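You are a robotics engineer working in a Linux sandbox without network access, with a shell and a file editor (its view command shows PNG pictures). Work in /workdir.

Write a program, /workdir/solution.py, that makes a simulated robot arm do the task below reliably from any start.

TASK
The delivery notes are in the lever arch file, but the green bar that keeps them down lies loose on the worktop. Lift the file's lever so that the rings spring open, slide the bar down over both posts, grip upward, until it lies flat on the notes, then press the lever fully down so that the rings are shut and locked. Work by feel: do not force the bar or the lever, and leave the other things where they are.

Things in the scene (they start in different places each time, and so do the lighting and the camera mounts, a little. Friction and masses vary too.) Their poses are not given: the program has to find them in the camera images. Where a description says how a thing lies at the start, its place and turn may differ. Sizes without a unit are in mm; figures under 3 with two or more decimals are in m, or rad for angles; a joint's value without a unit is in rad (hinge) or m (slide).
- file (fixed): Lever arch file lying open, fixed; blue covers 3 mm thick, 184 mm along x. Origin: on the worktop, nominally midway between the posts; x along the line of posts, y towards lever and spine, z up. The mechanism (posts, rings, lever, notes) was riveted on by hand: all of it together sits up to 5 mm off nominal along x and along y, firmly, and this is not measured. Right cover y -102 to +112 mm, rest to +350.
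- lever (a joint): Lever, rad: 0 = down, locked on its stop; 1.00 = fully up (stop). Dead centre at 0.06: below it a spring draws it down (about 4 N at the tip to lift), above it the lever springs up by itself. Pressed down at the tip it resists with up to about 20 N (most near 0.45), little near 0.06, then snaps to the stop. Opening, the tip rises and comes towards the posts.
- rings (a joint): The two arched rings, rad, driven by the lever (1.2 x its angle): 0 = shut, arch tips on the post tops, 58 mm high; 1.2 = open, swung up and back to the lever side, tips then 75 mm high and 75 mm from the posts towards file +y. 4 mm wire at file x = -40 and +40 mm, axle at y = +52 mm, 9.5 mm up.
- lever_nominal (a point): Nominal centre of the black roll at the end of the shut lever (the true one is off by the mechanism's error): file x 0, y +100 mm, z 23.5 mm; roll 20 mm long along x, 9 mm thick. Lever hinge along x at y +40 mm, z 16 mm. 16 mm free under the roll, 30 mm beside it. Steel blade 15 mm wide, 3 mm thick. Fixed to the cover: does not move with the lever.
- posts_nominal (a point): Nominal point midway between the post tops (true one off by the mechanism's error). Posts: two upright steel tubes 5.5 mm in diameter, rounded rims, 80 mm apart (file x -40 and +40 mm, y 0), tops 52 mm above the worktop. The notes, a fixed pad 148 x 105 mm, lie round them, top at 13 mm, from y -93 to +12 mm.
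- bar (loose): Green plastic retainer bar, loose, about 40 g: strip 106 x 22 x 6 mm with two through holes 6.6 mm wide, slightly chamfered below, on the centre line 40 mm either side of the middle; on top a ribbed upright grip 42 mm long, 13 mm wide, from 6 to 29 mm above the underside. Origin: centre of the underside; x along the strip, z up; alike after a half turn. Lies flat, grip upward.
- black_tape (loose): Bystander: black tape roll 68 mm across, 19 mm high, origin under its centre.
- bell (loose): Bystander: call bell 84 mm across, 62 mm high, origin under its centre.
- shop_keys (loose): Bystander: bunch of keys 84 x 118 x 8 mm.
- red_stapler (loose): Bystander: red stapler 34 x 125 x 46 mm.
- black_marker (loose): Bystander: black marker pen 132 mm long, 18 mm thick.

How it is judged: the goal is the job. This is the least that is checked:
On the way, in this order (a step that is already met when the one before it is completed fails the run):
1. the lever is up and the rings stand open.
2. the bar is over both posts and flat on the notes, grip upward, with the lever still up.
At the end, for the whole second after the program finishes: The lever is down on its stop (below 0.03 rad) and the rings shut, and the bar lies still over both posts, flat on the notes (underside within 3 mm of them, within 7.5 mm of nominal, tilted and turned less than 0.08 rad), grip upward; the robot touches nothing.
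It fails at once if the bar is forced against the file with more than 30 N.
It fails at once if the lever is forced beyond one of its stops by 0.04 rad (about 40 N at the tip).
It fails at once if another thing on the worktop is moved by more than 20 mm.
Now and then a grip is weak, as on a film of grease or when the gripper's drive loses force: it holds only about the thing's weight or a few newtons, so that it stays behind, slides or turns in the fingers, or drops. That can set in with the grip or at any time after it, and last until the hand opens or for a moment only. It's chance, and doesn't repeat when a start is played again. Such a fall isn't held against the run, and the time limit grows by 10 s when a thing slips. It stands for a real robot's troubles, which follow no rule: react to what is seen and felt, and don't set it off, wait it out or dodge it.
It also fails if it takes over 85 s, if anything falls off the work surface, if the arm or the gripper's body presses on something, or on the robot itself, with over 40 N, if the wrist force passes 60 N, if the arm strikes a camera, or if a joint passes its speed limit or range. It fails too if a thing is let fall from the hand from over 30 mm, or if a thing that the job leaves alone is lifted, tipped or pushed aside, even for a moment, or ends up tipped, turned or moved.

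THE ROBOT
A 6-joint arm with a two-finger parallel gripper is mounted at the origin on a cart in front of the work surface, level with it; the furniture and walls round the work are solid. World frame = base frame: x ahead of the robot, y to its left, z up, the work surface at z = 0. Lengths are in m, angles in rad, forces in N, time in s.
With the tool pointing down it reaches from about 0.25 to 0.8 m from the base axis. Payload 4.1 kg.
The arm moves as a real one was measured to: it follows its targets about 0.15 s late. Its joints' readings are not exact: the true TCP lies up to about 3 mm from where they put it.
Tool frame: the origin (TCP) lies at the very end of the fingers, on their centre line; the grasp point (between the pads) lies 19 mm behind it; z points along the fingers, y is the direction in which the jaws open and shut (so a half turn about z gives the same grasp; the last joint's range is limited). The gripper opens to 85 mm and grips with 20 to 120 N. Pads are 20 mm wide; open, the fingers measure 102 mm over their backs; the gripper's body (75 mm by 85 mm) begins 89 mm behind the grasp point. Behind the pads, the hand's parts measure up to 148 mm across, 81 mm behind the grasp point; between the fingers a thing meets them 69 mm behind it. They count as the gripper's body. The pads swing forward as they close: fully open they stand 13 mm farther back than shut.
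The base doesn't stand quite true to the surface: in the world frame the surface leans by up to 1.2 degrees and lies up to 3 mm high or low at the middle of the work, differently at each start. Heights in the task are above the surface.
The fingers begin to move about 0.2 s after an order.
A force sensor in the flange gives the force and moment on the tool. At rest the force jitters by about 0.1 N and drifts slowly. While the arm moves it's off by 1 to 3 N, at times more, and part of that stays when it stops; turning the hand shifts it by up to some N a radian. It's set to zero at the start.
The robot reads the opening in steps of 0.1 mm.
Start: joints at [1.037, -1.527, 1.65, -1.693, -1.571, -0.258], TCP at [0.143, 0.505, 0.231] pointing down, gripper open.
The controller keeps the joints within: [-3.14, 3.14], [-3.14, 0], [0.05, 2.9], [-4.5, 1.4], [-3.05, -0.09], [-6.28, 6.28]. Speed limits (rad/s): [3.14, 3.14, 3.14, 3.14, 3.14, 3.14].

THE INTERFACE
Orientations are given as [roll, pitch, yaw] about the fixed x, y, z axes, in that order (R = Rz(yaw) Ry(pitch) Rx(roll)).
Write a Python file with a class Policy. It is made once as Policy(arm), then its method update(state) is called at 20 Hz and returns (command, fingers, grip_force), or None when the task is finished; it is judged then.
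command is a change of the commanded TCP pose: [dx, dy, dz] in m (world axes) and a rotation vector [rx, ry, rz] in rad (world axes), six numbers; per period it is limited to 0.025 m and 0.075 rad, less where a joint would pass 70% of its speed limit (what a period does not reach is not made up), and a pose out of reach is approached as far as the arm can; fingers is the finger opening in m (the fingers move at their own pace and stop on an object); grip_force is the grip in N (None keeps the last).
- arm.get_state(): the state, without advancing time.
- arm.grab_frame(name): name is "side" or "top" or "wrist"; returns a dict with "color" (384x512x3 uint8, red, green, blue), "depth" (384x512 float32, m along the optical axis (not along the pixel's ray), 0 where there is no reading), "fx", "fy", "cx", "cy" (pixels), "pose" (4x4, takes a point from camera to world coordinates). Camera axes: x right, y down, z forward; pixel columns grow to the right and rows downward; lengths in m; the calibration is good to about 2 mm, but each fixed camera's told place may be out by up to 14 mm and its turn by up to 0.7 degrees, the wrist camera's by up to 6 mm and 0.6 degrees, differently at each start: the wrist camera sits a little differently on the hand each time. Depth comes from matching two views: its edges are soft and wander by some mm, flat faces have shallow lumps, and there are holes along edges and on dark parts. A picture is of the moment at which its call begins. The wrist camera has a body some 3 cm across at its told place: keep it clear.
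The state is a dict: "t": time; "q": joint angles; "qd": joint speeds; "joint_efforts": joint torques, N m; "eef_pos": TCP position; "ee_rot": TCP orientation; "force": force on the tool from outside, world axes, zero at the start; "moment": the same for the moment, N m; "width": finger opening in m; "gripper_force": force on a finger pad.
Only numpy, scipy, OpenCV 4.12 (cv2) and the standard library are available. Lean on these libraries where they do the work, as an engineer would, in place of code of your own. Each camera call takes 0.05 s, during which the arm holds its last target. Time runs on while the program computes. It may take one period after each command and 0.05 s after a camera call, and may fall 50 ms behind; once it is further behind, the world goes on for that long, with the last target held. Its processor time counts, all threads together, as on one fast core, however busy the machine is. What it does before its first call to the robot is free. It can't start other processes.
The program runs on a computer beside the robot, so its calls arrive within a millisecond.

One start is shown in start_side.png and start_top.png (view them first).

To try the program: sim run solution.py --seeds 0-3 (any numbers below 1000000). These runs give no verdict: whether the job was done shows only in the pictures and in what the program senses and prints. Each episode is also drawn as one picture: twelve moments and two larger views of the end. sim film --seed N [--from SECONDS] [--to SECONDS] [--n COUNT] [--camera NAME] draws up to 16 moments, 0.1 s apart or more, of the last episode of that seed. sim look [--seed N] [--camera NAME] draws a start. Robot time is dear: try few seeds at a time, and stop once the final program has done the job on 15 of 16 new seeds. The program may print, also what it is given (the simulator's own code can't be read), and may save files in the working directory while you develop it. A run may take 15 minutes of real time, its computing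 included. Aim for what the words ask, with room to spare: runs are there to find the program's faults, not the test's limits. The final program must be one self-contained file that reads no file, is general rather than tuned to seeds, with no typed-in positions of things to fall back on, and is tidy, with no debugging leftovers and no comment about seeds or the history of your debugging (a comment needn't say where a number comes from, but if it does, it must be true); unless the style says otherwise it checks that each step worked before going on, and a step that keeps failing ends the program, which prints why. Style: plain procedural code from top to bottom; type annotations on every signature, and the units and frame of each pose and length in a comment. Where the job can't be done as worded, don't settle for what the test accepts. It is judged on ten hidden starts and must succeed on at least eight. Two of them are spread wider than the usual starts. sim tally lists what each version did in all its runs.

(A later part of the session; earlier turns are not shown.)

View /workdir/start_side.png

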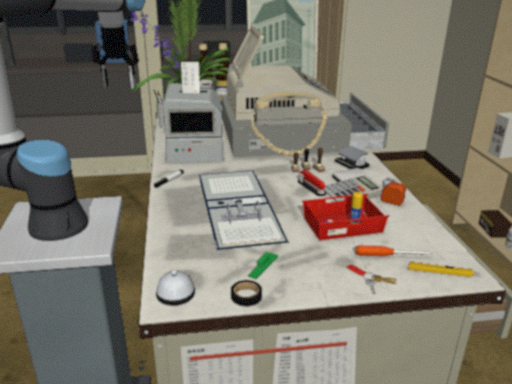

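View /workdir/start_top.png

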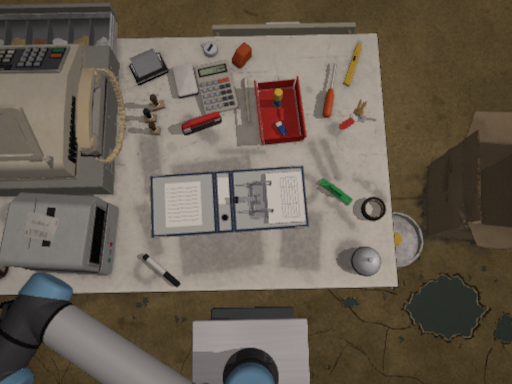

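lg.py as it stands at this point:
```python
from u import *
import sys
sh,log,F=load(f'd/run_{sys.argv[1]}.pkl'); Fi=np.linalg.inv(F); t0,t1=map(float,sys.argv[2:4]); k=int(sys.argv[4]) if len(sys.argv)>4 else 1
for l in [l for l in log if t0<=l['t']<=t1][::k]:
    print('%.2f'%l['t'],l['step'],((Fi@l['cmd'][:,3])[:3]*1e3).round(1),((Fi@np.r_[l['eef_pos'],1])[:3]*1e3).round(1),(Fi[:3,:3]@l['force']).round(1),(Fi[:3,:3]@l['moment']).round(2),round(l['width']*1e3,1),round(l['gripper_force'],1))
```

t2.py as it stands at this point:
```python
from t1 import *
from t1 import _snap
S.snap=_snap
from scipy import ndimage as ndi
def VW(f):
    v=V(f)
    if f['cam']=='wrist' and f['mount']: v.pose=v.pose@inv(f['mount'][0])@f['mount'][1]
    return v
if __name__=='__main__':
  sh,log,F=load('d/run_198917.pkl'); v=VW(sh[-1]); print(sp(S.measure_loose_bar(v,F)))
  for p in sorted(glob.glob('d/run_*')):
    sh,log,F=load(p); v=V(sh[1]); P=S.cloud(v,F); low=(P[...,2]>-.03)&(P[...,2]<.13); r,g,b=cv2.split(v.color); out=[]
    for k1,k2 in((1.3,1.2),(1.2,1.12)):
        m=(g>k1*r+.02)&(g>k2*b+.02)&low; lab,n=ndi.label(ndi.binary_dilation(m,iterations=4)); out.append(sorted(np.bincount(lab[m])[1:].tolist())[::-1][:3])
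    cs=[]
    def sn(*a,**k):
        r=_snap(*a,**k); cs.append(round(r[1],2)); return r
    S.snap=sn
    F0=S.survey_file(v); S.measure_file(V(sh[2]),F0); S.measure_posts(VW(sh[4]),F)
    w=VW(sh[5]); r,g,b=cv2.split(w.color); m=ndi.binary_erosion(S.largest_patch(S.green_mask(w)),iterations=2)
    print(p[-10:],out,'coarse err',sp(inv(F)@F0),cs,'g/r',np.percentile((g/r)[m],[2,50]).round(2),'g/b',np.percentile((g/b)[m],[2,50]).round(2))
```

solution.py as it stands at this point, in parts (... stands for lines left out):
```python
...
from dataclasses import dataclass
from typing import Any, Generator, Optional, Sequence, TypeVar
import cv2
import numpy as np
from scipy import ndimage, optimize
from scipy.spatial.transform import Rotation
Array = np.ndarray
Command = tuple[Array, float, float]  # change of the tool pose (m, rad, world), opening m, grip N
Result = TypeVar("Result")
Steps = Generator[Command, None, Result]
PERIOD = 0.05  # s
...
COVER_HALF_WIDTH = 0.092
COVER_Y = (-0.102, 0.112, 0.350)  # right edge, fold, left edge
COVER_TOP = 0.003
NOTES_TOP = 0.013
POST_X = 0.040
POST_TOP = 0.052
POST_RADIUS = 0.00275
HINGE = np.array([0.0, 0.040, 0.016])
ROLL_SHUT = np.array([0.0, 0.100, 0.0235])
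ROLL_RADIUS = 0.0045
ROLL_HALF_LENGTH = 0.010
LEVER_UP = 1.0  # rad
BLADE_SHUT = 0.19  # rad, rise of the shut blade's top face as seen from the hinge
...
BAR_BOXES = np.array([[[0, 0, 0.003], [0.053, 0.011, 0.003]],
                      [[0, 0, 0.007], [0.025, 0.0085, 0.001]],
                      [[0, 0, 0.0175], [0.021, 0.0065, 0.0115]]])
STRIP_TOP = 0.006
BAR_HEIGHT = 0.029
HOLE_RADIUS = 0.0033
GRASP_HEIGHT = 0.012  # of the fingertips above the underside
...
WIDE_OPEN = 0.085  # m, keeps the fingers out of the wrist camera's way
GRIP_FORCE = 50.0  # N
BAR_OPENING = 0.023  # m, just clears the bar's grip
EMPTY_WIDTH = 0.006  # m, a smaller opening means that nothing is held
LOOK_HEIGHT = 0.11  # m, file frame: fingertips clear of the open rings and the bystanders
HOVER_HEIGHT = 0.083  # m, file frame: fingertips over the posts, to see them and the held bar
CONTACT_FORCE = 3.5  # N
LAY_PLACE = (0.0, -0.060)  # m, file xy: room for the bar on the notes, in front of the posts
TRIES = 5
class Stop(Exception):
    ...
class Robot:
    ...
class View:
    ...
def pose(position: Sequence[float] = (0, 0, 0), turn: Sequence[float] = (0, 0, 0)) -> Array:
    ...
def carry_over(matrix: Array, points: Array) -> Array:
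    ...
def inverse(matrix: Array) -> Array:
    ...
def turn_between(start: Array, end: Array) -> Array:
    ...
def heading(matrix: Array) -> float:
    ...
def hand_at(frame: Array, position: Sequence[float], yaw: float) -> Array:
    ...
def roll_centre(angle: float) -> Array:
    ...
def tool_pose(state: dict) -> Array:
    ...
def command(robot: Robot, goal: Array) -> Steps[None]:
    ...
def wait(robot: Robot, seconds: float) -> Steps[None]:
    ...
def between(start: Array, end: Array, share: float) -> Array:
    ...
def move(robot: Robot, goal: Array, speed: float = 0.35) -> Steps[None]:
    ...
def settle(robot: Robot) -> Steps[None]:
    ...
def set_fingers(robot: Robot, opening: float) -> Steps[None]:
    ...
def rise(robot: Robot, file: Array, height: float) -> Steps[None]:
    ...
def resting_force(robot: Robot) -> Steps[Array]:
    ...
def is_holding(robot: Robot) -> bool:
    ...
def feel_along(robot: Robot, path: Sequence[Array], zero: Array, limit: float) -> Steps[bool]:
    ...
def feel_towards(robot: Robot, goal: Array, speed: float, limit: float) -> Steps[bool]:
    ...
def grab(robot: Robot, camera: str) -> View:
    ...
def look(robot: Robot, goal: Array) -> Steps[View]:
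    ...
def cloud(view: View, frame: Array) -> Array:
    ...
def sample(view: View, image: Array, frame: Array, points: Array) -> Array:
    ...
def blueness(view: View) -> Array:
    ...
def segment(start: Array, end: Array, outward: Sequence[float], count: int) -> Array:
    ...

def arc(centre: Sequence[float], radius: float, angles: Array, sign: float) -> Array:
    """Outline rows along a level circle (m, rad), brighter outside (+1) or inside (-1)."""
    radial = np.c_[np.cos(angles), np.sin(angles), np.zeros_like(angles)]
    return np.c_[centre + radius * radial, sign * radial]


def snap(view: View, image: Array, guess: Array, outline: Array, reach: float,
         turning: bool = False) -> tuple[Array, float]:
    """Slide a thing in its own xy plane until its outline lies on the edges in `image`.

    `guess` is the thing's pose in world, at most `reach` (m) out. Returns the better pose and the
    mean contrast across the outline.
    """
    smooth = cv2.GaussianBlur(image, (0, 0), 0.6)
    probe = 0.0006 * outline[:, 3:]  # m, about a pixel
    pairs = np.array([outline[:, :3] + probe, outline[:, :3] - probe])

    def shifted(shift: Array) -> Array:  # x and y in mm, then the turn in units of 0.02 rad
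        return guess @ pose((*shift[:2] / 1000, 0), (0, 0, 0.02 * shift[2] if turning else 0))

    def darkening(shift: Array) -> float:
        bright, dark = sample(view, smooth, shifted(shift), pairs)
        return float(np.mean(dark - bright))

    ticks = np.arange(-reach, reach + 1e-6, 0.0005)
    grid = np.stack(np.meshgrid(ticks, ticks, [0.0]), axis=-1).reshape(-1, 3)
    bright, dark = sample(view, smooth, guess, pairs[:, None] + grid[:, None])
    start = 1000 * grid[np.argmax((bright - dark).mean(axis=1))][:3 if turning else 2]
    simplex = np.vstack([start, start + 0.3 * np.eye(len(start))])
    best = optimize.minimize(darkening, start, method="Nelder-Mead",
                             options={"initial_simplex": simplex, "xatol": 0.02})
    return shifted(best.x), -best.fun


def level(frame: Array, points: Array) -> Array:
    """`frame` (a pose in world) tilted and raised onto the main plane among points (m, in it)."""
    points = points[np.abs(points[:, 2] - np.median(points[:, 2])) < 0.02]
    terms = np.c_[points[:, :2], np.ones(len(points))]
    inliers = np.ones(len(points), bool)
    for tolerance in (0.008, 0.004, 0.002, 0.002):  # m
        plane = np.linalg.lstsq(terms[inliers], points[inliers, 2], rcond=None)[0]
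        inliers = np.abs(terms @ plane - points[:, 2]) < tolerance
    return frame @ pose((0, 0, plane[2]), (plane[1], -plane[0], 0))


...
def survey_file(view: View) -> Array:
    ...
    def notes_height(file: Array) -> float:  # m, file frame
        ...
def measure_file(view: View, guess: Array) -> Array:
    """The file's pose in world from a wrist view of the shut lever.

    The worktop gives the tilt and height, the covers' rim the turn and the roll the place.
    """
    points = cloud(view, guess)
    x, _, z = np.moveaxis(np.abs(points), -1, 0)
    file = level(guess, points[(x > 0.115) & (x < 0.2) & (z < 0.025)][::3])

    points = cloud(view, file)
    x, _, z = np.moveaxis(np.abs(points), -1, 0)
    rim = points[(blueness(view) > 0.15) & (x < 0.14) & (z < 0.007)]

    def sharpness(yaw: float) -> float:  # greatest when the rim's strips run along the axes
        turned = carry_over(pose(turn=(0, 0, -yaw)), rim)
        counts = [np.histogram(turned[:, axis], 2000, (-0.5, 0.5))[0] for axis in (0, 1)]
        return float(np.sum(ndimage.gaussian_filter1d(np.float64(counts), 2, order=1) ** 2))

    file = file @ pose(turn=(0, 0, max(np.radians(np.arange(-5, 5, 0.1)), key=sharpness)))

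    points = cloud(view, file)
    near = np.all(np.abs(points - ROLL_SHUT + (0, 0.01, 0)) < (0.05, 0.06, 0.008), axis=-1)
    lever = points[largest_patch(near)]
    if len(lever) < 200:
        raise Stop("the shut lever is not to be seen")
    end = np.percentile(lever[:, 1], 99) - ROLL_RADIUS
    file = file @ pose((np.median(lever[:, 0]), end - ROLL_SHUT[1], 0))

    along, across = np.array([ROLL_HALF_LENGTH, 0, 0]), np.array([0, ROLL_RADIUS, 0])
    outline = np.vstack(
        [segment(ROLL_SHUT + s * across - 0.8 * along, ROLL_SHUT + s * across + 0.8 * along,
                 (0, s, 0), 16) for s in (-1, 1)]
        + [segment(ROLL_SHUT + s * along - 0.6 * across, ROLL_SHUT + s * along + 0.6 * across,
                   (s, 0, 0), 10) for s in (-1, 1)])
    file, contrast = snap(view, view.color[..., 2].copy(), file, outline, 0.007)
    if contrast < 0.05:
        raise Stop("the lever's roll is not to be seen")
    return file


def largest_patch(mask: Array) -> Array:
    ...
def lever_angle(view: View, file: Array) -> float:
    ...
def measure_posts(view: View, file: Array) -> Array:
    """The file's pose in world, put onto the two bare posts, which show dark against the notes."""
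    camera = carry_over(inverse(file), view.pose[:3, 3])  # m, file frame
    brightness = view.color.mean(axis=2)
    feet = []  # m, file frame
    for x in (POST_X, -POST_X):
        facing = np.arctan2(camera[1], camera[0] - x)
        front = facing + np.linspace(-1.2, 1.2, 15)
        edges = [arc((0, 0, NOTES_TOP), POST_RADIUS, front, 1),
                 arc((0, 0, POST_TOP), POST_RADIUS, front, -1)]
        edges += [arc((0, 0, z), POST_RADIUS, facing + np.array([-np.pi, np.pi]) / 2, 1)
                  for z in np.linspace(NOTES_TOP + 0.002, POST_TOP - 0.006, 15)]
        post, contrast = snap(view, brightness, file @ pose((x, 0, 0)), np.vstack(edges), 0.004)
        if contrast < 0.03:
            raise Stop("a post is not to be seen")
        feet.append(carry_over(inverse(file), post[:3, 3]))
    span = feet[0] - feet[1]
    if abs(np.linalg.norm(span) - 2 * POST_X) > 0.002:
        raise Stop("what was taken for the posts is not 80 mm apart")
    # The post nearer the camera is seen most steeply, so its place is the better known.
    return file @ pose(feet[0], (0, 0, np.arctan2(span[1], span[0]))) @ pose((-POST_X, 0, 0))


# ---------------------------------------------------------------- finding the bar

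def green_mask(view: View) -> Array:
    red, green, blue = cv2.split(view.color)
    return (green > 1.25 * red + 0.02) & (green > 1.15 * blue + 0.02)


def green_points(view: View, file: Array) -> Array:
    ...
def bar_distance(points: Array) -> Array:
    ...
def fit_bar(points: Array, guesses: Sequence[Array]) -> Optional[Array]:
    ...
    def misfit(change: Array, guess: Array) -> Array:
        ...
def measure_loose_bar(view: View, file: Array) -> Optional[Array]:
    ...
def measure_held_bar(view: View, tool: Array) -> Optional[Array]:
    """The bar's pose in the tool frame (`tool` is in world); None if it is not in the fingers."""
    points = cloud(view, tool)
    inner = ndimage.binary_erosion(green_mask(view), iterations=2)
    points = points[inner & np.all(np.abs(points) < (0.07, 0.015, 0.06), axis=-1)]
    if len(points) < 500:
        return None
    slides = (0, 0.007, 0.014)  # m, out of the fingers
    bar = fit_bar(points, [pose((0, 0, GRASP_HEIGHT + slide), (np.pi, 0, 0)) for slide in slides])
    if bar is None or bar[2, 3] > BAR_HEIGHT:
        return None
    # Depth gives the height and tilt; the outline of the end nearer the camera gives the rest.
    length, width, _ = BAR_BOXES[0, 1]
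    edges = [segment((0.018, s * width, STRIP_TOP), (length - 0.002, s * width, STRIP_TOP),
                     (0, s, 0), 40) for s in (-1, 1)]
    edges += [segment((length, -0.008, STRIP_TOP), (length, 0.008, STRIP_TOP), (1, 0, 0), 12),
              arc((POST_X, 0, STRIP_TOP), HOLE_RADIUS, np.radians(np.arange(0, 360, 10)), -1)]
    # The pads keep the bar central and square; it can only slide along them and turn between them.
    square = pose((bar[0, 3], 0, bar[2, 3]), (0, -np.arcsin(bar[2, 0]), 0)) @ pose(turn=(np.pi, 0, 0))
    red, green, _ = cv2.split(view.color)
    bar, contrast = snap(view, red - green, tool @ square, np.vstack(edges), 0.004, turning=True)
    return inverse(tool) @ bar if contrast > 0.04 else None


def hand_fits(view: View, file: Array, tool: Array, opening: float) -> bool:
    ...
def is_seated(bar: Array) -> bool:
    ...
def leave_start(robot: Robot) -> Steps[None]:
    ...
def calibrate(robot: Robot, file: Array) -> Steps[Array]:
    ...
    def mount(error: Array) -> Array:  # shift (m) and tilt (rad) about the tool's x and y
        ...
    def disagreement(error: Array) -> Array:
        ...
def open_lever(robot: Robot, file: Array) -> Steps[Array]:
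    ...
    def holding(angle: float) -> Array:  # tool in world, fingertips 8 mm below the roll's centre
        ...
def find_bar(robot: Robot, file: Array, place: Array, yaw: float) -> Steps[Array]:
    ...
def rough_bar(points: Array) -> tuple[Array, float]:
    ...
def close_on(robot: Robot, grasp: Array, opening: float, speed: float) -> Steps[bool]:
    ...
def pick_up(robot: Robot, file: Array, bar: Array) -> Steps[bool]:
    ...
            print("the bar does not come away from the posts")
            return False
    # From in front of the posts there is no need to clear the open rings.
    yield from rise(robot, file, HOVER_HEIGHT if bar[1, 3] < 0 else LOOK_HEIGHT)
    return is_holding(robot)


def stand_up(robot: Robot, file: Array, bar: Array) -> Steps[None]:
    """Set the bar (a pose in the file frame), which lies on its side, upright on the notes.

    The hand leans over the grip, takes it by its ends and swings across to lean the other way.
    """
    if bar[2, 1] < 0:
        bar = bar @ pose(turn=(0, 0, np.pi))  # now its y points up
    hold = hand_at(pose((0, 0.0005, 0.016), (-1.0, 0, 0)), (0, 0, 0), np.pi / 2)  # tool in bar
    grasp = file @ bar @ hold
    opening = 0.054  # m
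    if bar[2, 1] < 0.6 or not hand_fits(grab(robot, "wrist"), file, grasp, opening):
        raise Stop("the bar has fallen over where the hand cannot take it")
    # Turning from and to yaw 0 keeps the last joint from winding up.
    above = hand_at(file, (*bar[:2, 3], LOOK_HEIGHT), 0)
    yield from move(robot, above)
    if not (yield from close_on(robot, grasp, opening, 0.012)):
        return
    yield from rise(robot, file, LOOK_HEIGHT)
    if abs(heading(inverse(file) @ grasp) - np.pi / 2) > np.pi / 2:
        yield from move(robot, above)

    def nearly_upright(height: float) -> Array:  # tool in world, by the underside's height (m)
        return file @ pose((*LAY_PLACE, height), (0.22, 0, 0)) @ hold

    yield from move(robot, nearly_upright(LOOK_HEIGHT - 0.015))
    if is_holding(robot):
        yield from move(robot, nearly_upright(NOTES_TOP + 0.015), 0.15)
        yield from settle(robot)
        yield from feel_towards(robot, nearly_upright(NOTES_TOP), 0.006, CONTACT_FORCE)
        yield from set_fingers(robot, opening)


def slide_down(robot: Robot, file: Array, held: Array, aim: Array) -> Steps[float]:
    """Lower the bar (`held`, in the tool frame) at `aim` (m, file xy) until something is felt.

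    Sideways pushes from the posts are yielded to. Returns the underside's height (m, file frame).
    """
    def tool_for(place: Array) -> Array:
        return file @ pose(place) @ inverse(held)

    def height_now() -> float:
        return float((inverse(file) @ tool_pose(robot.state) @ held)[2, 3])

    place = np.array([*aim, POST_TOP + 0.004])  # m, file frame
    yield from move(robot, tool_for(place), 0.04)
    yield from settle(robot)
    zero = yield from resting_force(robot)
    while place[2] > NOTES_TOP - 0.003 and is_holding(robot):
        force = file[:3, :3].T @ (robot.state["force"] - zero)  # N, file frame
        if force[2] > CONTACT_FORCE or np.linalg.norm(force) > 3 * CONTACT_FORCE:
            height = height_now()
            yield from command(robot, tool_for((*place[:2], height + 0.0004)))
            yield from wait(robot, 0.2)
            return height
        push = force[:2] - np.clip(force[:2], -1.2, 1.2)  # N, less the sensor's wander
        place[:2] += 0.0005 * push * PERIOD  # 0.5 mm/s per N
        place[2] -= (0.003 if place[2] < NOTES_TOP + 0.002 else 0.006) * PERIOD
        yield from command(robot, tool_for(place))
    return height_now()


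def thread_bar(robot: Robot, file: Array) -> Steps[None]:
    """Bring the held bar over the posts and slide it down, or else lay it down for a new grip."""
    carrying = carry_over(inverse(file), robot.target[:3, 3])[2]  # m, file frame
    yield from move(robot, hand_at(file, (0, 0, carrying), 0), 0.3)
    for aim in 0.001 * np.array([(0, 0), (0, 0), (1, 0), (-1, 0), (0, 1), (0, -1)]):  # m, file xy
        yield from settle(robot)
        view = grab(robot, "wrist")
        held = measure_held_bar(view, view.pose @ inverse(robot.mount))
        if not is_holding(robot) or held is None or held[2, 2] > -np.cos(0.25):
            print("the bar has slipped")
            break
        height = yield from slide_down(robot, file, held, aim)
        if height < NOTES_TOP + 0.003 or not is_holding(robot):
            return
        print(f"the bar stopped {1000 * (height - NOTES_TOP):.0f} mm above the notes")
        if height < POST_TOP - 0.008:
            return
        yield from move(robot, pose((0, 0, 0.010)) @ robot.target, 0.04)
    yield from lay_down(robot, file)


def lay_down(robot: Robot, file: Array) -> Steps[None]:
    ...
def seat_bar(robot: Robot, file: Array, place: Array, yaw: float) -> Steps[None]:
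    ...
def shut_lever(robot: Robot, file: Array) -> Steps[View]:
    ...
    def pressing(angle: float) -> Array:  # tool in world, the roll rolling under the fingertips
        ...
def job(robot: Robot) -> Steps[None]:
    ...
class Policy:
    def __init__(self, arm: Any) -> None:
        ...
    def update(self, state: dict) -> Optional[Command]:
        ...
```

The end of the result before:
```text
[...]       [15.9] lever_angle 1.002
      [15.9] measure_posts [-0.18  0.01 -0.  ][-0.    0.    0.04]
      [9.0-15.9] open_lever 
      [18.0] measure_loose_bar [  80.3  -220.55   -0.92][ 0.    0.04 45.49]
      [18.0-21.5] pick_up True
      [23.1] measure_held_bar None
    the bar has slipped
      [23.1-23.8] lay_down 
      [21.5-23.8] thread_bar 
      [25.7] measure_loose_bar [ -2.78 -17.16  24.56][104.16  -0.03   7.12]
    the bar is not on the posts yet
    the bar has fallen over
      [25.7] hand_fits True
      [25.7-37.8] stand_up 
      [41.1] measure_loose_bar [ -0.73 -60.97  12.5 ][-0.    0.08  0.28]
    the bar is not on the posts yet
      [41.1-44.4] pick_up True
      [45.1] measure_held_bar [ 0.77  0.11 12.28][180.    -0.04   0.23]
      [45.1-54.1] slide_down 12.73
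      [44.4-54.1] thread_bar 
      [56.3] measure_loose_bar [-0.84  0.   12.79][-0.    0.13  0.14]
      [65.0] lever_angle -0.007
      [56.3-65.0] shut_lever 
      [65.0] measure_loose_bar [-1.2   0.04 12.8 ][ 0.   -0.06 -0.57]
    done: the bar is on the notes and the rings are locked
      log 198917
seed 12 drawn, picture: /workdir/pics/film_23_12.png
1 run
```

```bash
cd /workdir; sim film --seed 12 --from 26 --to 41 --n 16 --camera side; python3 lg.py 198917 28 39 4
```

```text
picture: /workdir/pics/part_1_12.png
28.00 stand_up [  2.  -48.6 109.5] [  1.7 -47.1 109.4] [-0.4  0.3  0.3] [-1.21 -0.04 -0.03] 54.0 0.0
28.20 stand_up [  2.1 -49.5 109.5] [  2.1 -49.  109.4] [-0.4  0.6 -0. ] [-1.25 -0.12 -0.05] 54.0 0.0
28.40 stand_up [  1.8 -49.3  90.5] [  2.2 -49.5 105.2] [0.2 0.5 0.9] [-1.15 -0.11 -0.02] 54.0 0.0
28.60 stand_up [  1.3 -48.8  55.2] [  1.9 -49.3  79.7] [ 0.3  1.  -0.1] [-1.2  -0.11 -0.02] 54.0 0.0
28.80 stand_up [  1.  -48.6  36.2] [  1.2 -48.8  48.5] [-0.2  0.1  0.5] [-1.32 -0.13 -0.02] 54.0 0.0
29.00 stand_up [  1.  -48.6  36.2] [  0.9 -48.6  37.2] [-0.2  0.2  0.2] [-1.26 -0.1  -0.  ] 54.0 0.0
29.20 stand_up [  1.  -48.6  36.2] [  1.  -48.6  36.2] [-0.1  0.3  0.3] [-1.24 -0.11 -0.01] 54.0 0.0
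29.40 stand_up [  0.9 -47.7  35.4] [  1.  -48.5  36.1] [-0.5  0.1  0.5] [-1.24 -0.12 -0.03] 54.0 0.0
29.60 stand_up [  0.7 -46.   33.7] [  0.8 -47.2  34.9] [-0.3  0.1  0.1] [-1.22 -0.12 -0.01] 54.0 0.0
29.80 stand_up [  0.5 -44.3  32.1] [  0.6 -45.5  33.3] [-0.4 -0.2 -0.1] [-1.2  -0.12  0.01] 54.0 0.0
30.00 stand_up [  0.2 -42.6  30.5] [  0.4 -43.8  31.7] [-0.3 -0.5 -0.3] [-1.21 -0.12 -0.  ] 54.0 0.0
30.20 stand_up [  0.  -40.8  28.9] [  0.2 -42.1  30. ] [-0.3  0.3  0.2] [-1.23 -0.12 -0.03] 54.0 0.0
30.40 stand_up [ -0.2 -39.1  27.2] [ -0.  -40.4  28.4] [-0.5 -0.3  0.3] [-1.21 -0.13 -0.01] 54.0 0.0
30.60 stand_up [ -0.4 -37.4  25.6] [ -0.2 -38.6  26.8] [-0.9 -0.7 -0.2] [-1.21 -0.13 -0.  ] 54.0 0.0
30.80 stand_up [ -0.6 -35.7  24. ] [ -0.5 -36.9  25.2] [-0.4  0.7 -0.4] [-1.22 -0.13 -0.02] 54.0 0.0
31.00 stand_up [ -0.8 -34.   22.4] [ -0.7 -35.2  23.5] [-0.6  0.3 -0.3] [-1.22 -0.14 -0.02] 54.0 0.0
31.20 stand_up [ -1.  -32.7  21.1] [ -0.9 -33.5  21.9] [-0.1 -0.1  0.2] [-1.21 -0.11 -0.  ] 54.0 0.0
31.40 stand_up [ -1.  -32.7  21.1] [ -1.  -32.7  21.2] [-0.4 -0.2  0.3] [-1.21 -0.11  0.  ] 54.0 0.0
31.60 stand_up [ -1.  -32.7  21.1] [ -1.  -32.7  21.1] [-0.3 -0.7  5.1] [-0.29  0.04  0.04] 40.7 13.8
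31.80 stand_up [ -1.  -32.7  26.1] [ -0.9 -32.6  21.6] [ 0.2 -0.2  0.7] [-0.96 -0.15 -0.07] 37.7 51.3
32.00 stand_up [ -1.  -32.7  56.1] [ -1.1 -32.6  34.6] [-0.4 -0.3 -1.5] [-1.37 -0.15 -0.01] 37.7 51.2
32.20 stand_up [ -1.  -32.7  92.4] [ -0.8 -32.8  67. ] [ 0.5 -0.3 -0.7] [-1.27 -0.15 -0.  ] 37.7 51.2
32.40 stand_up [ -1.  -32.7 110. ] [ -0.7 -32.9  98.3] [-0.   0.5  0. ] [-1.19 -0.15 -0.  ] 37.7 51.2
32.60 stand_up [ -1.  -33.7 110. ] [ -0.9 -33.1 108.9] [-0.1  0.3 -1.4] [-1.3  -0.16 -0.02] 37.7 51.2
32.80 stand_up [ -0.9 -36.5 110.1] [ -1.1 -34.6 109.6] [-0.7 -0.6 -1.3] [-1.21 -0.15 -0.  ] 37.7 51.2
33.00 stand_up [ -0.8 -40.5 110.2] [ -1.4 -37.5 109.3] [-0.5  0.  -0.3] [-0.95 -0.11  0.01] 37.7 51.2
33.20 stand_up [ -0.6 -45.3 110.3] [ -1.7 -41.6 108.9] [-0.1 -0.4 -0.4] [-0.56 -0.09  0.02] 37.7 51.2
33.40 stand_up [ -0.5 -50.3 110.4] [ -1.7 -46.7 108.6] [-0.6  0.   0. ] [-0.12 -0.04  0.01] 37.7 51.2
33.60 stand_up [ -0.4 -55.1 110.5] [ -1.5 -52.  108.7] [-0.4  0.5 -0.6] [ 0.36 -0.01  0.01] 37.7 51.2
33.80 stand_up [ -0.2 -59.2 110.6] [ -1.2 -56.8 109.1] [ 0.5 -1.   0.8] [0.82 0.03 0.01] 37.7 51.2
34.00 stand_up [ -0.2 -62.  110.7] [ -0.9 -60.3 109.7] [-0.4  0.3  0.2] [1.15 0.06 0.02] 37.7 51.2
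34.20 stand_up [ -0.1 -63.  110.7] [ -0.5 -62.3 110.2] [0.1 0.1 0.3] [1.33 0.04 0.02] 37.7 51.2
34.40 stand_up [ -0.1 -63.   97.4] [ -0.1 -62.8 107.7] [-0.3 -0.6  1.6] [1.29 0.06 0.03] 37.7 51.2
34.60 stand_up [ -0.1 -63.   70.1] [  0.1 -63.   89.3] [ 0.1 -0.7  1.6] [1.31 0.06 0.01] 37.7 51.2
34.80 stand_up [ -0.1 -63.   47.4] [ -0.  -63.   62.9] [ 0.8 -1.3  0.9] [1.38 0.07 0.03] 37.7 51.2
35.00 stand_up [ -0.1 -63.   43.7] [ -0.2 -63.   46.4] [-0.9 -0.   0.3] [1.38 0.06 0.02] 37.7 51.2
35.20 stand_up [ -0.1 -63.   43.7] [ -0.2 -63.   43.9] [-0.2 -0.7  0.6] [1.34 0.06 0.02] 37.7 51.2
35.40 stand_up [ -0.1 -63.   43.4] [ -0.2 -63.   43.7] [-0.3 -0.7  0.7] [1.34 0.06 0.02] 37.7 51.2
35.60 stand_up [ -0.1 -63.   42.2] [ -0.1 -63.   43. ] [-0.2 -0.   0.8] [1.35 0.07 0.02] 37.7 51.2
35.80 stand_up [ -0.1 -63.   41. ] [ -0.1 -63.   41.9] [-0.1 -0.4  1. ] [1.35 0.08 0.01] 37.7 51.2
36.00 stand_up [ -0.1 -63.   39.8] [ -0.2 -63.   40.6] [-0.5 -0.3  1. ] [1.35 0.06 0.02] 37.7 51.2
36.20 stand_up [ -0.1 -63.   38.6] [ -0.2 -63.   39.5] [-0.2 -0.1  1.3] [1.34 0.05 0.03] 37.7 51.2
36.40 stand_up [ -0.1 -63.   37.4] [ -0.2 -63.   38.2] [-0.2 -0.2  1. ] [1.33 0.06 0.02] 37.7 51.2
36.60 stand_up [ -0.1 -63.   36.2] [ -0.2 -63.   37. ] [-0.1 -0.4  0.8] [1.34 0.07 0.02] 37.7 51.2
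36.80 stand_up [ -0.1 -63.   35. ] [ -0.2 -63.   35.8] [ 0.  -0.1  0.9] [1.33 0.06 0.02] 37.7 51.2
37.00 stand_up [ -0.1 -63.   33.8] [ -0.2 -63.   34.6] [-0.3 -0.4  0.8] [1.34 0.06 0.02] 37.7 51.2
37.20 stand_up [ -0.1 -63.   32.6] [ -0.1 -63.   33.5] [-0.2 -0.4  0.9] [1.34 0.06 0.02] 37.7 51.2
37.40 stand_up [  0.  -63.1  34. ] [  0.  -63.1  33. ] [-0.4 -0.7  3.4] [ 0.77  0.15 -0.05] 37.7 51.3
37.60 stand_up [  0.  -63.1  34. ] [  0.  -63.1  33.8] [-0.4 -0.4  1.1] [1.27 0.06 0.03] 43.6 0.0
37.80  [  0.  -63.1  35.5] [  0.  -63.1  34. ] [-0.3 -0.6  1. ] [1.28 0.07 0.03] 54.0 0.0
38.00  [  0.  -63.1  62.6] [ -0.2 -63.1  42.7] [-0.7 -0.6 -0.8] [1.3  0.04 0.02] 54.0 0.0
38.20  [  0.  -63.1  98.1] [  0.2 -63.1  73.4] [-0.3 -0.5  0.1] [1.21 0.01 0.03] 54.0 0.0
38.40  [  0.  -63.1 110. ] [  0.4 -63.  102.6] [-0.7 -0.4  1.7] [1.15 0.04 0.05] 54.0 0.0
38.60  [  0.  -63.1 110. ] [  0.1 -63.1 109.5] [-0.3 -0.2  0.5] [1.21 0.03 0.01] 60.0 0.0
38.80  [  0.  -63.1 110. ] [  0.  -63.1 110. ] [-0.1 -0.5  0.1] [1.22 0.03 0.02] 84.9 0.0
39.00  [  0.  -63.1 110. ] [ -0.  -63.1 110. ] [-0.3 -0.5  0.3] [1.23 0.05 0.01] 85.0 0.0
```

View /workdir/pics/part_1_12.png

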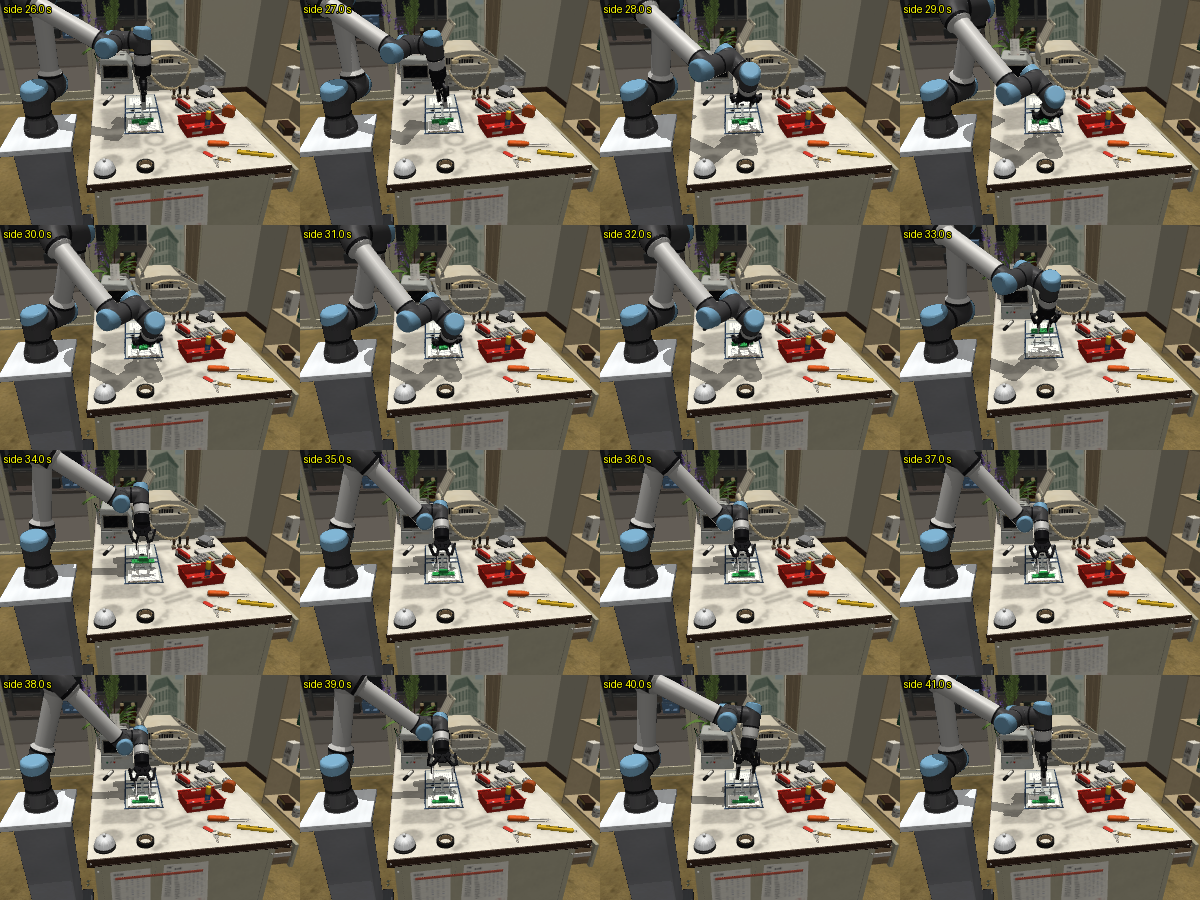

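```bash
cd /workdir; mk(){ echo "exec(open('/workdir/dev.py').read());FAULTS=$2;MISAIM=$3;exec(open('/workdir/inj.py').read())" > $1.py; }
mk fe "[('open_lever',1,1.6,2.6,.026),('thread_bar',1,0.0,0.25,.018)]" None
mk ff "[('pick_up',1,2.4,3.3,.018),('slide_down',1,3.0,3.25,.018)]" None
sim run fe.py --seeds 0; sim run ff.py --seeds 14
```

```text
seed 0: ran (40.26 s, 0.16 s of it while the program computed)
  peaks (forces smoothed over 0.04 s; joint_speed as a share of its limit): {'wrist_N': 6.15, 'joint_speed': 0.42}
  printed:
      [0.9-9.0] calibrate [ 2.96 -2.51  1.01][-0.47  0.13 -0.  ]
      [15.7] lever_angle -0.013
    the lever is not up (seen at -0.01 rad)
      [25.8] lever_angle 0.995
      [25.8] measure_posts [-1.   -0.06  0.  ][ 0.    0.   -0.03]
      [9.0-25.8] open_lever 
      [28.2] measure_loose_bar [ 227.93 -199.71   -0.56][ -0.    -0.06 -20.31]
      [28.2-31.7] pick_up True
      [33.6] measure_held_bar None
    the bar has slipped
      [33.6-34.3] lay_down 
      [31.7-34.3] thread_bar 
      [36.2] measure_loose_bar None
      [38.9] measure_loose_bar [ 223.46 -170.48   11.29][-102.93    0.05  -21.75]
    the bar is not on the posts yet
    the bar has fallen over
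      [38.9] hand_fits False
    stopped: the bar has fallen over where the hand cannot take it
      log 246359
seed 0 drawn, picture: /workdir/pics/film_24_0.png
1 run
seed 14: ran (17.53 s, 0.08 s of it while the program computed)
  peaks (forces smoothed over 0.04 s; joint_speed as a share of its limit): {'wrist_N': 7.7, 'joint_speed': 0.43}
  printed:
      [0.9-8.5] calibrate [ 2.15 -1.99 -0.39][-0.21 -0.12  0.  ]
      [16.2] lever_angle 0.995
    stopped: what was taken for the posts is not 80 mm apart
      log 202718
seed 14 drawn, picture: /workdir/pics/film_25_14.png
1 run
```

```bash
cd /workdir; cat > t4.py <<'E'
from t2 import *
S.snap=snap
sh,log,F=load('d/run_202718.pkl'); v=VW(sh[-1])
try: S.measure_posts(v,F)
except Exception as e: print(e)
a=up(bgr(sh[-1])[130:320,150:330],4)
sh,log,F=load('d/run_246359.pkl'); v=VW(sh[-1]); bar=S.measure_loose_bar(v,F)@S.pose(turn=(0,0,np.pi))
hold = S.hand_at(S.pose((0, 0.0005, 0.016), (-1.0, 0, 0)), (0, 0, 0), np.pi / 2)
tool=F@bar@hold; print(sp(bar@hold)); opening=.054
P=S.cloud(v,F); x,y,z=np.moveaxis(S.cloud(v,tool),-1,0)
others = ~ndi.binary_dilation(S.green_mask(v)|(P[...,2]>.105), iterations=4)
behind = [0.004, 0.04, 0.10, 0.11]
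hx = np.interp(-z, behind, [0.010, 0.014, 0.025, 0.045], left=0)
hy = np.interp(-z, behind, [opening / 2 + 0.009, opening / 2 + 0.02, 0.076, 0.05])
m=others&(abs(x)<hx)&(abs(y)<hy); print(m.sum(),P[m][::25]); im=bgr(sh[-1]); im[m]=(255,0,255); cv2.imwrite('m.png',np.hstack([a,up(im,2)[:760]]))
E
python3 t4.py
```

View /workdir/m.png

```text
   snap [-5.13  0.96  0.  ][0. 0. 0.] 0.203
   snap [-0.97  0.1  -0.  ][0. 0. 0.] 0.136
what was taken for the posts is not 80 mm apart
[ 227.59 -155.68    8.22][-179.87  -46.13 -111.78]
725 [[ 0.2923 -0.0946  0.0539]
 [ 0.2874 -0.0975  0.0543]
 [ 0.2858 -0.0938  0.0535]
 [ 0.2829 -0.0961  0.0553]
 [ 0.2806 -0.0945  0.0528]
 [ 0.2775 -0.0987  0.0539]
 [ 0.2748 -0.1005  0.0523]
 [ 0.2744 -0.0966  0.0532]
 [ 0.2713 -0.1008  0.0541]
 [ 0.2702 -0.0962  0.0519]
 [ 0.2678 -0.0998  0.0543]
 [ 0.2653 -0.1011  0.0532]
 [ 0.2631 -0.1019  0.0521]
 [ 0.2605 -0.1017  0.0488]
 [ 0.2576 -0.1008  0.0439]
 [ 0.255  -0.1011  0.0415]
 [ 0.2563 -0.0959  0.0461]
 [ 0.2515 -0.1018  0.042 ]
 [ 0.2519 -0.1042  0.0509]
 [ 0.2511 -0.1049  0.0541]
 [ 0.2497 -0.104   0.0535]
 [ 0.2487 -0.1027  0.0537]
 [ 0.2426 -0.1035  0.0409]
 [ 0.244  -0.1059  0.0516]
 [ 0.2436 -0.1047  0.0535]
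 [ 0.2419 -0.0942  0.042 ]
 [ 0.2367 -0.1028  0.0405]
 [ 0.239  -0.1055  0.0533]
 [ 0.2375 -0.1045  0.0528]]
```

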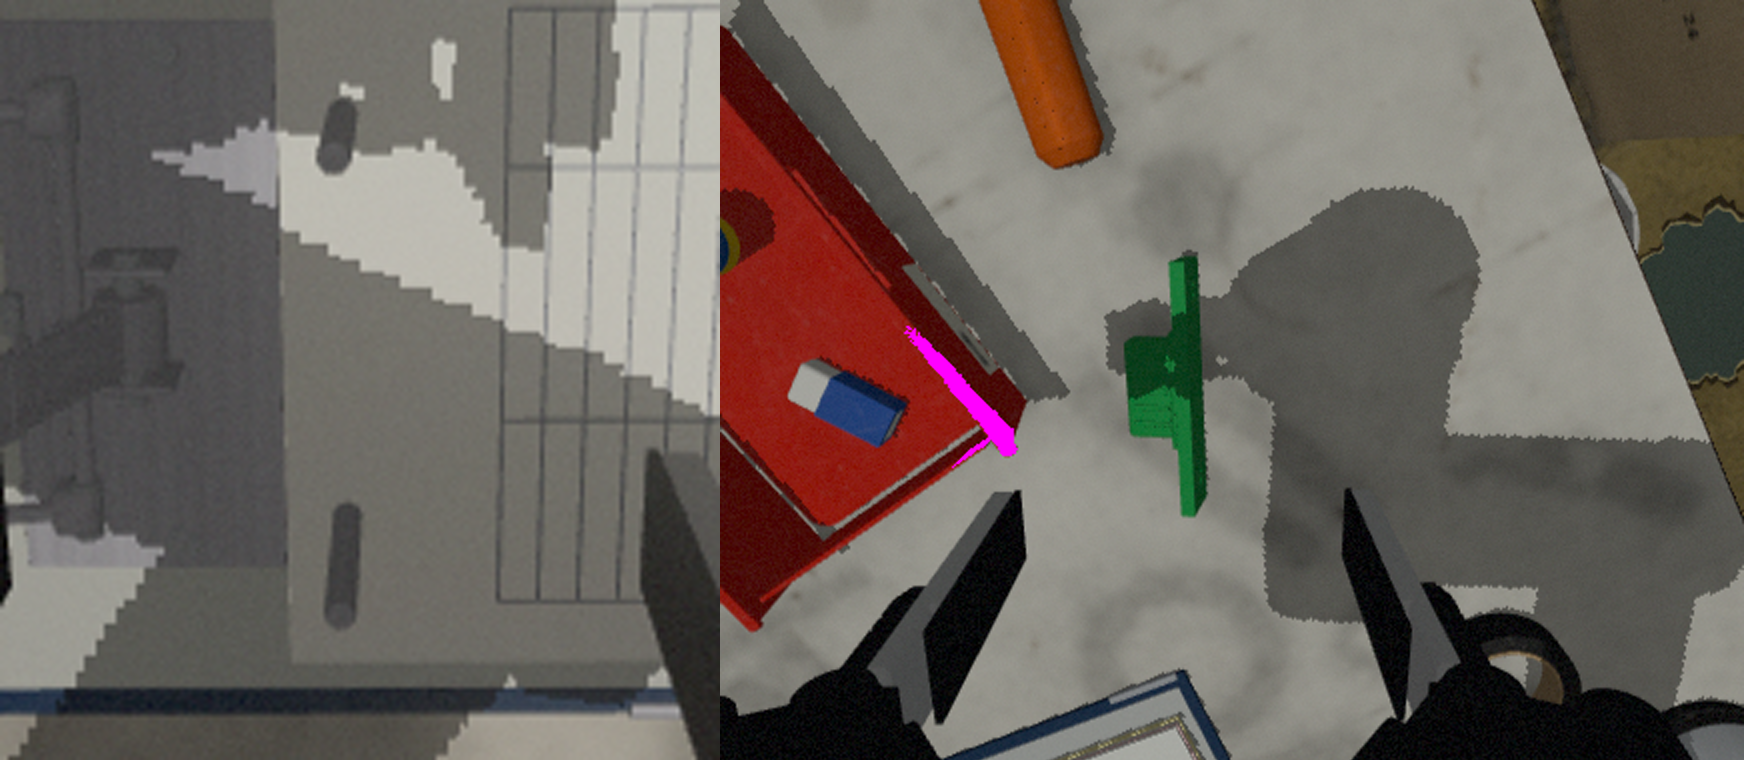

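```bash
cd /workdir; cp solution.py old.py; python3 - <<'E'
s=open('solution.py').read()
def rep(a,b):
    global s
    assert s.count(a)==1,a
    s=s.replace(a,b)
def cut(a,b,new):
    global s
    i=s.index(a); j=s.index(b,i); s=s[:i]+new+s[j:]
cut("def snap(","def level(",'''def snap(view: View, image: Array, guess: Array, outline: Array, reach: float,
         turning: bool = False) -> Optional[Array]:
    """Slide a thing in its own xy plane until its outline lies on the edges in `image`.

    `guess` is the thing's pose in world, at most `reach` (m) out. Returns the better pose, or None
    if much of the outline finds no edge.
    """
    smooth = cv2.GaussianBlur(image, (0, 0), 0.6)
    probe = 0.0006 * outline[:, 3:]  # m, about a pixel
    pairs = np.array([outline[:, :3] + probe, outline[:, :3] - probe])

    def contrast(frame: Array, probes: Array) -> Array:
        # Compressed, so that a piece of a hard shadow's edge cannot outweigh a whole faint outline.
        bright, dark = sample(view, smooth, frame, probes)
        return np.arcsinh((bright - dark) / 0.03)

    def shifted(shift: Array) -> Array:  # x and y in mm, then the turn in units of 0.02 rad
        return guess @ pose((*shift[:2] / 1000, 0), (0, 0, 0.02 * shift[2] if turning else 0))

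    def cost(shift: Array) -> float:
        return -float(contrast(shifted(shift), pairs).mean())

    ticks = np.arange(-reach, reach + 1e-6, 0.0005)
    grid = np.stack(np.meshgrid(ticks, ticks, [0.0]), axis=-1).reshape(-1, 3)
    scores = contrast(guess, pairs[:, None] + grid[:, None]).mean(axis=1)
    start = 1000 * grid[np.argmax(scores)][:3 if turning else 2]
    simplex = np.vstack([start, start + 0.3 * np.eye(len(start))])
    best = shifted(optimize.minimize(cost, start, method="Nelder-Mead",
                                     options={"initial_simplex": simplex, "xatol": 0.02}).x)
    return best if np.mean(contrast(best, pairs) > 0.5) > 0.6 else None


''')
rep('''    file, contrast = snap(view, view.color[..., 2].copy(), file, outline, 0.007)
    if contrast < 0.05:
''','''    file = snap(view, view.color[..., 2].copy(), file, outline, 0.006)  # the rim is light in blue
    if file is None:
''')
rep('''    bar, contrast = snap(view, red - green, tool @ square, np.vstack(edges), 0.004, turning=True)
    return inverse(tool) @ bar if contrast > 0.04 else None
''','''    bar = snap(view, red - green, tool @ square, np.vstack(edges), 0.004, turning=True)
    return None if bar is None else inverse(tool) @ bar
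''')
cut("    brightness = view.color.mean(axis=2)","# ---------------------------------------------------------------- finding the bar",'''    edges = []
    for x in (POST_X, -POST_X):
        facing = np.arctan2(camera[1], camera[0] - x)
        front = facing + np.linspace(-1.2, 1.2, 15)
        edges += [arc((x, 0, NOTES_TOP), POST_RADIUS, front, 1),
                  arc((x, 0, POST_TOP), POST_RADIUS, front, -1)]
        edges += [arc((x, 0, z), POST_RADIUS, facing + np.array([-np.pi, np.pi]) / 2, 1)
                  for z in np.linspace(NOTES_TOP + 0.002, POST_TOP - 0.006, 15)]
    posts = snap(view, view.color.mean(axis=2), file, np.vstack(edges), 0.004, turning=True)
    if posts is None:
        print("the posts are hard to see: going by the lever's place, and by feel")
        return file
    return posts


''')
cut("def stand_up","def slide_down",'''def stand_up(robot: Robot, file: Array, bar: Array) -> Steps[None]:
    """Set the bar (a pose in the file frame), which lies on its side, upright on the notes.

    The hand leans over the grip, takes it by its ends and swings across to lean the other way.
    Where there is no room to lean, it only brings the bar to the notes, where there is.
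    """
    if bar[2, 1] < 0:
        bar = bar @ pose(turn=(0, 0, np.pi))  # now its y points up
    across = hand_at(np.eye(4), (0, 0, 0), np.pi / 2)
    # Each way: how the bar is held (tool in bar) and how it is put down (bar in file).
    ways = [(pose((0, 0.0005, 0.016), (-1.0, 0, 0)) @ across,
             pose((*LAY_PLACE, NOTES_TOP + 0.0025), (0.22, 0, 0))),
            (pose((0, -0.003, 0.019), (-np.pi / 2, 0, 0)) @ across,
             pose((0, -0.022, NOTES_TOP + 0.012), (1.76, 0, 0)))]
    opening = 0.054  # m
    view = grab(robot, "wrist")
    ways = [way for way in ways if hand_fits(view, file, file @ bar @ way[0], opening)]
    if bar[2, 1] < 0.6 or not ways:
        raise Stop("the bar has fallen over where the hand cannot take it")
    hold, rest = ways[0]

    def over_rest(gap: float) -> Array:  # tool in world, with the bar `gap` (m) above its rest
        return file @ pose((0, 0, gap)) @ rest @ hold

    # Turning from and back through yaw 0 keeps the last joint from winding up.
    above = hand_at(file, (*bar[:2, 3], LOOK_HEIGHT), 0)
    yield from move(robot, above)
    gripped = yield from close_on(robot, file @ bar @ hold, opening, 0.012)
    yield from rise(robot, file, LOOK_HEIGHT)
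    if not gripped or heading(bar @ hold) < 0:
        yield from move(robot, above)
    if gripped and is_holding(robot):
        yield from move(robot, over_rest(0.08), 0.25)
        yield from move(robot, over_rest(0.010), 0.15)
        yield from settle(robot)
        yield from feel_towards(robot, over_rest(-0.003), 0.006, CONTACT_FORCE)
        yield from set_fingers(robot, opening)


''')
rep("hand_at(file, (0, 0, carrying), 0), 0.3)","hand_at(file, (0, 0, carrying), 0), 0.2)")
open('solution.py','w').write(s)
E
cat > t5.py <<'E'
from t2 import *
import old as O
fr=[]
_m=np.mean
for p in sorted(glob.glob('d/run_*')):
    sh,log,F=load(p); v=V(sh[1]); F0=S.survey_file(v); fr=[]
    def mean(a,*k,**kw):
        r=_m(a,*k,**kw)
        if getattr(a,'dtype',None)==bool: fr.append(round(float(r),2))
        return r
    np.mean=mean
    out=[]
    for i in(2,3):
        a=S.measure_file(V(sh[i]),F0); out.append(sp(inv(O.measure_file(V(sh[i]),F0))@a)[:14])
    w=[VW(f) for f in sh[4:] ]
    w=[x for x in w if S.lever_angle(x,F)>.9]
    a=S.measure_posts(w[0],F)
    try: out.append(sp(inv(O.measure_posts(w[0],F))@a))
    except Exception as e: out.append('NEW '+sp(inv(F)@a))
    for f in sh[5:]:
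        x=VW(f); T=x.pose@inv(f['mount'][1]); b=S.measure_held_bar(x,T)
        if b is not None: out.append(sp(inv(O.measure_held_bar(x,T))@b)); break
    print(p[-10:-4],*out,fr)
E
python3 t5.py
```

```text
198917 [ 0.24 -0.     [-0.    0.01 - [-0.03 -0.    0.  ][-0.  0.  0.] [ 0.01  0.01 -0.  ][ 0.  0. -0.] [1.0, 1.0, 0.95, 1.0]
202669 [-0.01 -0.   - [-0. -0. -0.][ [0.01 0.03 0.  ][-0.    0.   -0.04] [ 0.07 -0.   -0.  ][-0.  0.  0.] [1.0, 1.0, 0.92, 1.0]
202718 [-0.53 -0.01   [-0.02 -0.01 - NEW [-0.87  0.05  0.  ][ 0.    0.   -0.03] [1.0, 1.0, 0.89]
216225 [-0.01 -0.     [-0.01  0.01   [-0.17  0.04  0.  ][-0.    0.    0.02] [-0.06  0.02 -0.  ][-0.    0.   -0.04] [1.0, 1.0, 0.87, 1.0]
217042 [ 0.06 -0.02 - [0.   0.04 0.  [-0.07 -0.01  0.  ][ 0.    0.   -0.05] [ 0.07 -0.    0.  ][ 0.  0. -0.] [1.0, 1.0, 0.99, 1.0]
222532 [0.05 0.05 0.  [ 0.01  0.05 - [-0.16  0.04 -0.  ][-0.    0.   -0.07] [0.01 0.12 0.  ][-0.    0.   -0.19] [1.0, 1.0, 0.95, 1.0]
224211 [-0.07 -0.03   [-0.01  0.   - [-0.18  0.07  0.  ][-0.    0.   -0.02] [0.01 0.02 0.  ][-0.    0.   -0.03] [1.0, 1.0, 0.93, 1.0]
224741 [0.36 0.02 0.  [ 0.   -0.01   [-0.09 -0.01  0.  ][0.   0.   0.02] [ 0.05  0.   -0.  ][0. 0. 0.] [1.0, 1.0, 0.94, 1.0]
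240391 [ 0.07 -0.01   [-0.01 -0.01   [-0.03  0.01  0.  ][0. 0. 0.] [ 0. -0.  0.][ 0.  0. -0.] [1.0, 1.0, 0.94, 1.0]
246359 [ 0.06 -0.06 - [-0.    0.01 - [-0.08  0.04  0.  ][-0.  0. -0.] [1.0, 1.0, 0.93]
248448 [0.06 0.06 0.  [ 0.01  0.01 - [ 0.11 -0.08  0.  ][-0.    0.   -0.08] [ 0.12  0.02 -0.  ][ 0.    0.   -0.05] [1.0, 1.0, 0.99, 1.0]
255297 [-0.13 -0.01 - [-0.01 -0.   - [-0.04  0.01  0.  ][ 0.    0.   -0.02] [1.0, 1.0, 0.91]
255922 [ 0.71 -0.     [ 0. -0. -0.][ [-0.05 -0.03 -0.  ][0. 0. 0.] [-0.01  0.05 -0.  ][ 0.    0.   -0.12] [1.0, 1.0, 0.96, 1.0]
258001 [-0.15 -0.     [-0.02  0.02 - [-0.04  0.03  0.  ][0.   0.   0.08] [1.0, 1.0, 0.94]
```

```bash
cd /workdir; python3 - <<'E'
s=open('solution.py').read()
def cut(a,b,new):
    global s
    i=s.index(a); j=s.index(b,i); s=s[:i]+new+s[j:]
cut("    along, across = np.array([ROLL_HALF_LENGTH","    if file is None:",'''    camera = carry_over(inverse(file), view.pose[:3, 3])  # m, file frame
    along, across, up = np.diag([ROLL_HALF_LENGTH, ROLL_RADIUS, ROLL_RADIUS])
    edges = []
    for side in (-1, 1):
        middle = ROLL_SHUT + side * across
        edges.append(segment(middle - 0.8 * along, middle + 0.8 * along, (0, side, 0), 16))
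        # An end that faces the camera is outlined by its lower rim, any other by its upper rim.
        faces_camera = side * camera[0] > ROLL_HALF_LENGTH
        middle = ROLL_SHUT + side * along + (-0.9 if faces_camera else 0.9) * up
        edges.append(segment(middle - 0.5 * across, middle + 0.5 * across, (side, 0, 0), 10))
    blue = view.color[..., 2].copy()  # the channel that best parts the roll from the covers' rim
    file = snap(view, blue, file, np.vstack(edges), 0.006)
''')
open('solution.py','w').write(s)
E
python3 t5.py | cut -c1-40,110-; sim run fe.py --seeds 0; sim run ff.py --seeds 14
```

```text
198917 [ 0.14 -0.     [ 0.    0.02 - [-01.0, 0.95, 1.0]
202669 [ 0.01 -0.   - [ 0.14  0.02 - [0.0, 1.0, 0.92, 1.0]
202718 [-0.27  0.     [0.14 0.01 0.  NEW
216225 [-0.17  0.     [0.04 0.   0.  [-00.04] [1.0, 1.0, 0.87, 1.0]
217042 [ 0.04 -0.03 - [ 0.31  0.17 - [-0[1.0, 1.0, 0.99, 1.0]
222532 [-0.24  0.04   [ 0.2   0.06 - [-09] [1.0, 1.0, 0.95, 1.0]
224211 [-0.31 -0.02   [ 0.08  0.   - [-03] [1.0, 1.0, 0.93, 1.0]
224741 [0.43 0.04 0.  [ 0.15 -0.     [-01.0, 0.94, 1.0]
240391 [0.08 0.   0.  [0.05 0.01 0.  [-0, 1.0]
246359 [ 0.05 -0.07 - [0.05 0.08 0.  [-0
248448 [0.09 0.08 0.  [ 0.24  0.   - [ 00.05] [1.0, 1.0, 0.99, 1.0]
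255297 [-0.13 -0.04 - [-0.01  0.   - [-0
255922 [ 0.63 -0.     [ 0.03 -0.     [-00, 1.0, 0.96, 1.0]
258001 [0.1  0.01 0.  [0.2  0.02 0.  [-0
seed 0: stopped at 85.00 s: out of time (85.0 s, 0.13 s of it while the program computed)
  peaks (forces smoothed over 0.04 s; joint_speed as a share of its limit): {'wrist_N': 9.46, 'joint_speed': 0.56}
  printed:
      [0.9-8.9] calibrate [ 2.91 -2.51  1.01][-0.47  0.12 -0.  ]
      [15.6] lever_angle -0.013
    the lever is not up (seen at -0.01 rad)
      [25.7] lever_angle 0.994
      [25.7] measure_posts [-1.26  0.09  0.  ][ 0.    0.   -0.08]
      [8.9-25.7] open_lever 
      [28.1] measure_loose_bar [ 228.52 -199.36   -0.56][  0.    -0.09 -20.17]
      [28.1-31.6] pick_up True
      [34.1] measure_held_bar None
    the bar has slipped
      [34.1-34.9] lay_down 
      [31.6-34.9] thread_bar 
      [36.8] measure_loose_bar None
      [39.5] measure_loose_bar [ 227.09 -176.72   14.85][-108.74    0.22  -21.98]
    the bar is not on the posts yet
    the bar has fallen over
      [39.5] hand_fits False
      [39.5] hand_fits True
    the fingers met something beside the bar
      [39.5-47.6] stand_up 
      [48.9] measure_loose_bar [ 228.87 -172.92   11.3 ][-103.54   -0.25  -21.63]
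    the bar is not on the posts yet
    the bar has fallen over
      [48.9] hand_fits False
      [48.9] hand_fits True
      [48.9-63.4] stand_up 
      [66.8] measure_loose_bar [ -1.04 -23.08  24.66][103.64   0.09   0.13]
    the bar is not on the posts yet
    the bar has fallen over
      [66.8] hand_fits True
      [66.8] hand_fits True
      [66.8-78.3] stand_up 
      [81.7] measure_loose_bar [ -1.33 -61.15  12.57][-0.    0.13  0.18]
    the bar is not on the posts yet
      [81.7-85.0] pick_up True
seed 0 drawn, picture: /workdir/pics/film_26_0.png
1 run
seed 14: ran (50.48 s, 0.08 s of it while the program computed)
  peaks (forces smoothed over 0.04 s; joint_speed as a share of its limit): {'wrist_N': 11.18, 'joint_speed': 0.43}
  printed:
      [0.9-8.5] calibrate [ 2.27 -2.11 -0.4 ][-0.21 -0.12  0.  ]
      [16.2] lever_angle 0.997
      [16.2] measure_posts [-0.59  0.01  0.  ][ 0.    0.   -0.12]
      [8.5-16.2] open_lever 
      [18.6] measure_loose_bar [ -87.68 -293.93   -1.23][ -0.     0.22 -36.38]
      [18.6-22.1] pick_up True
      [24.7] measure_held_bar None
    the bar has slipped
      [24.7-25.4] lay_down 
      [22.1-25.4] thread_bar 
      [27.3] measure_loose_bar None
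      [28.8] measure_loose_bar [ -87.45 -293.97   -1.24][  0.     0.29 -36.88]
    the bar is not on the posts yet
      [28.8-32.3] pick_up True
      [34.9] measure_held_bar [ 0.99 -0.05 12.37][-180.      0.35    0.22]
      [34.9-38.4] slide_down 41.26
      [32.3-38.4] thread_bar 
      [40.5] measure_loose_bar [-0.31  0.47 13.  ][-0.    0.04  0.03]
      [49.1] lever_angle -0.009
      [40.5-49.1] shut_lever 
      [49.1] measure_loose_bar [-0.24  0.02 13.  ][ 0.   -0.12  0.1 ]
    done: the bar is on the notes and the rings are locked
      log 202718
seed 14 drawn, picture: /workdir/pics/film_27_14.png
1 run
```

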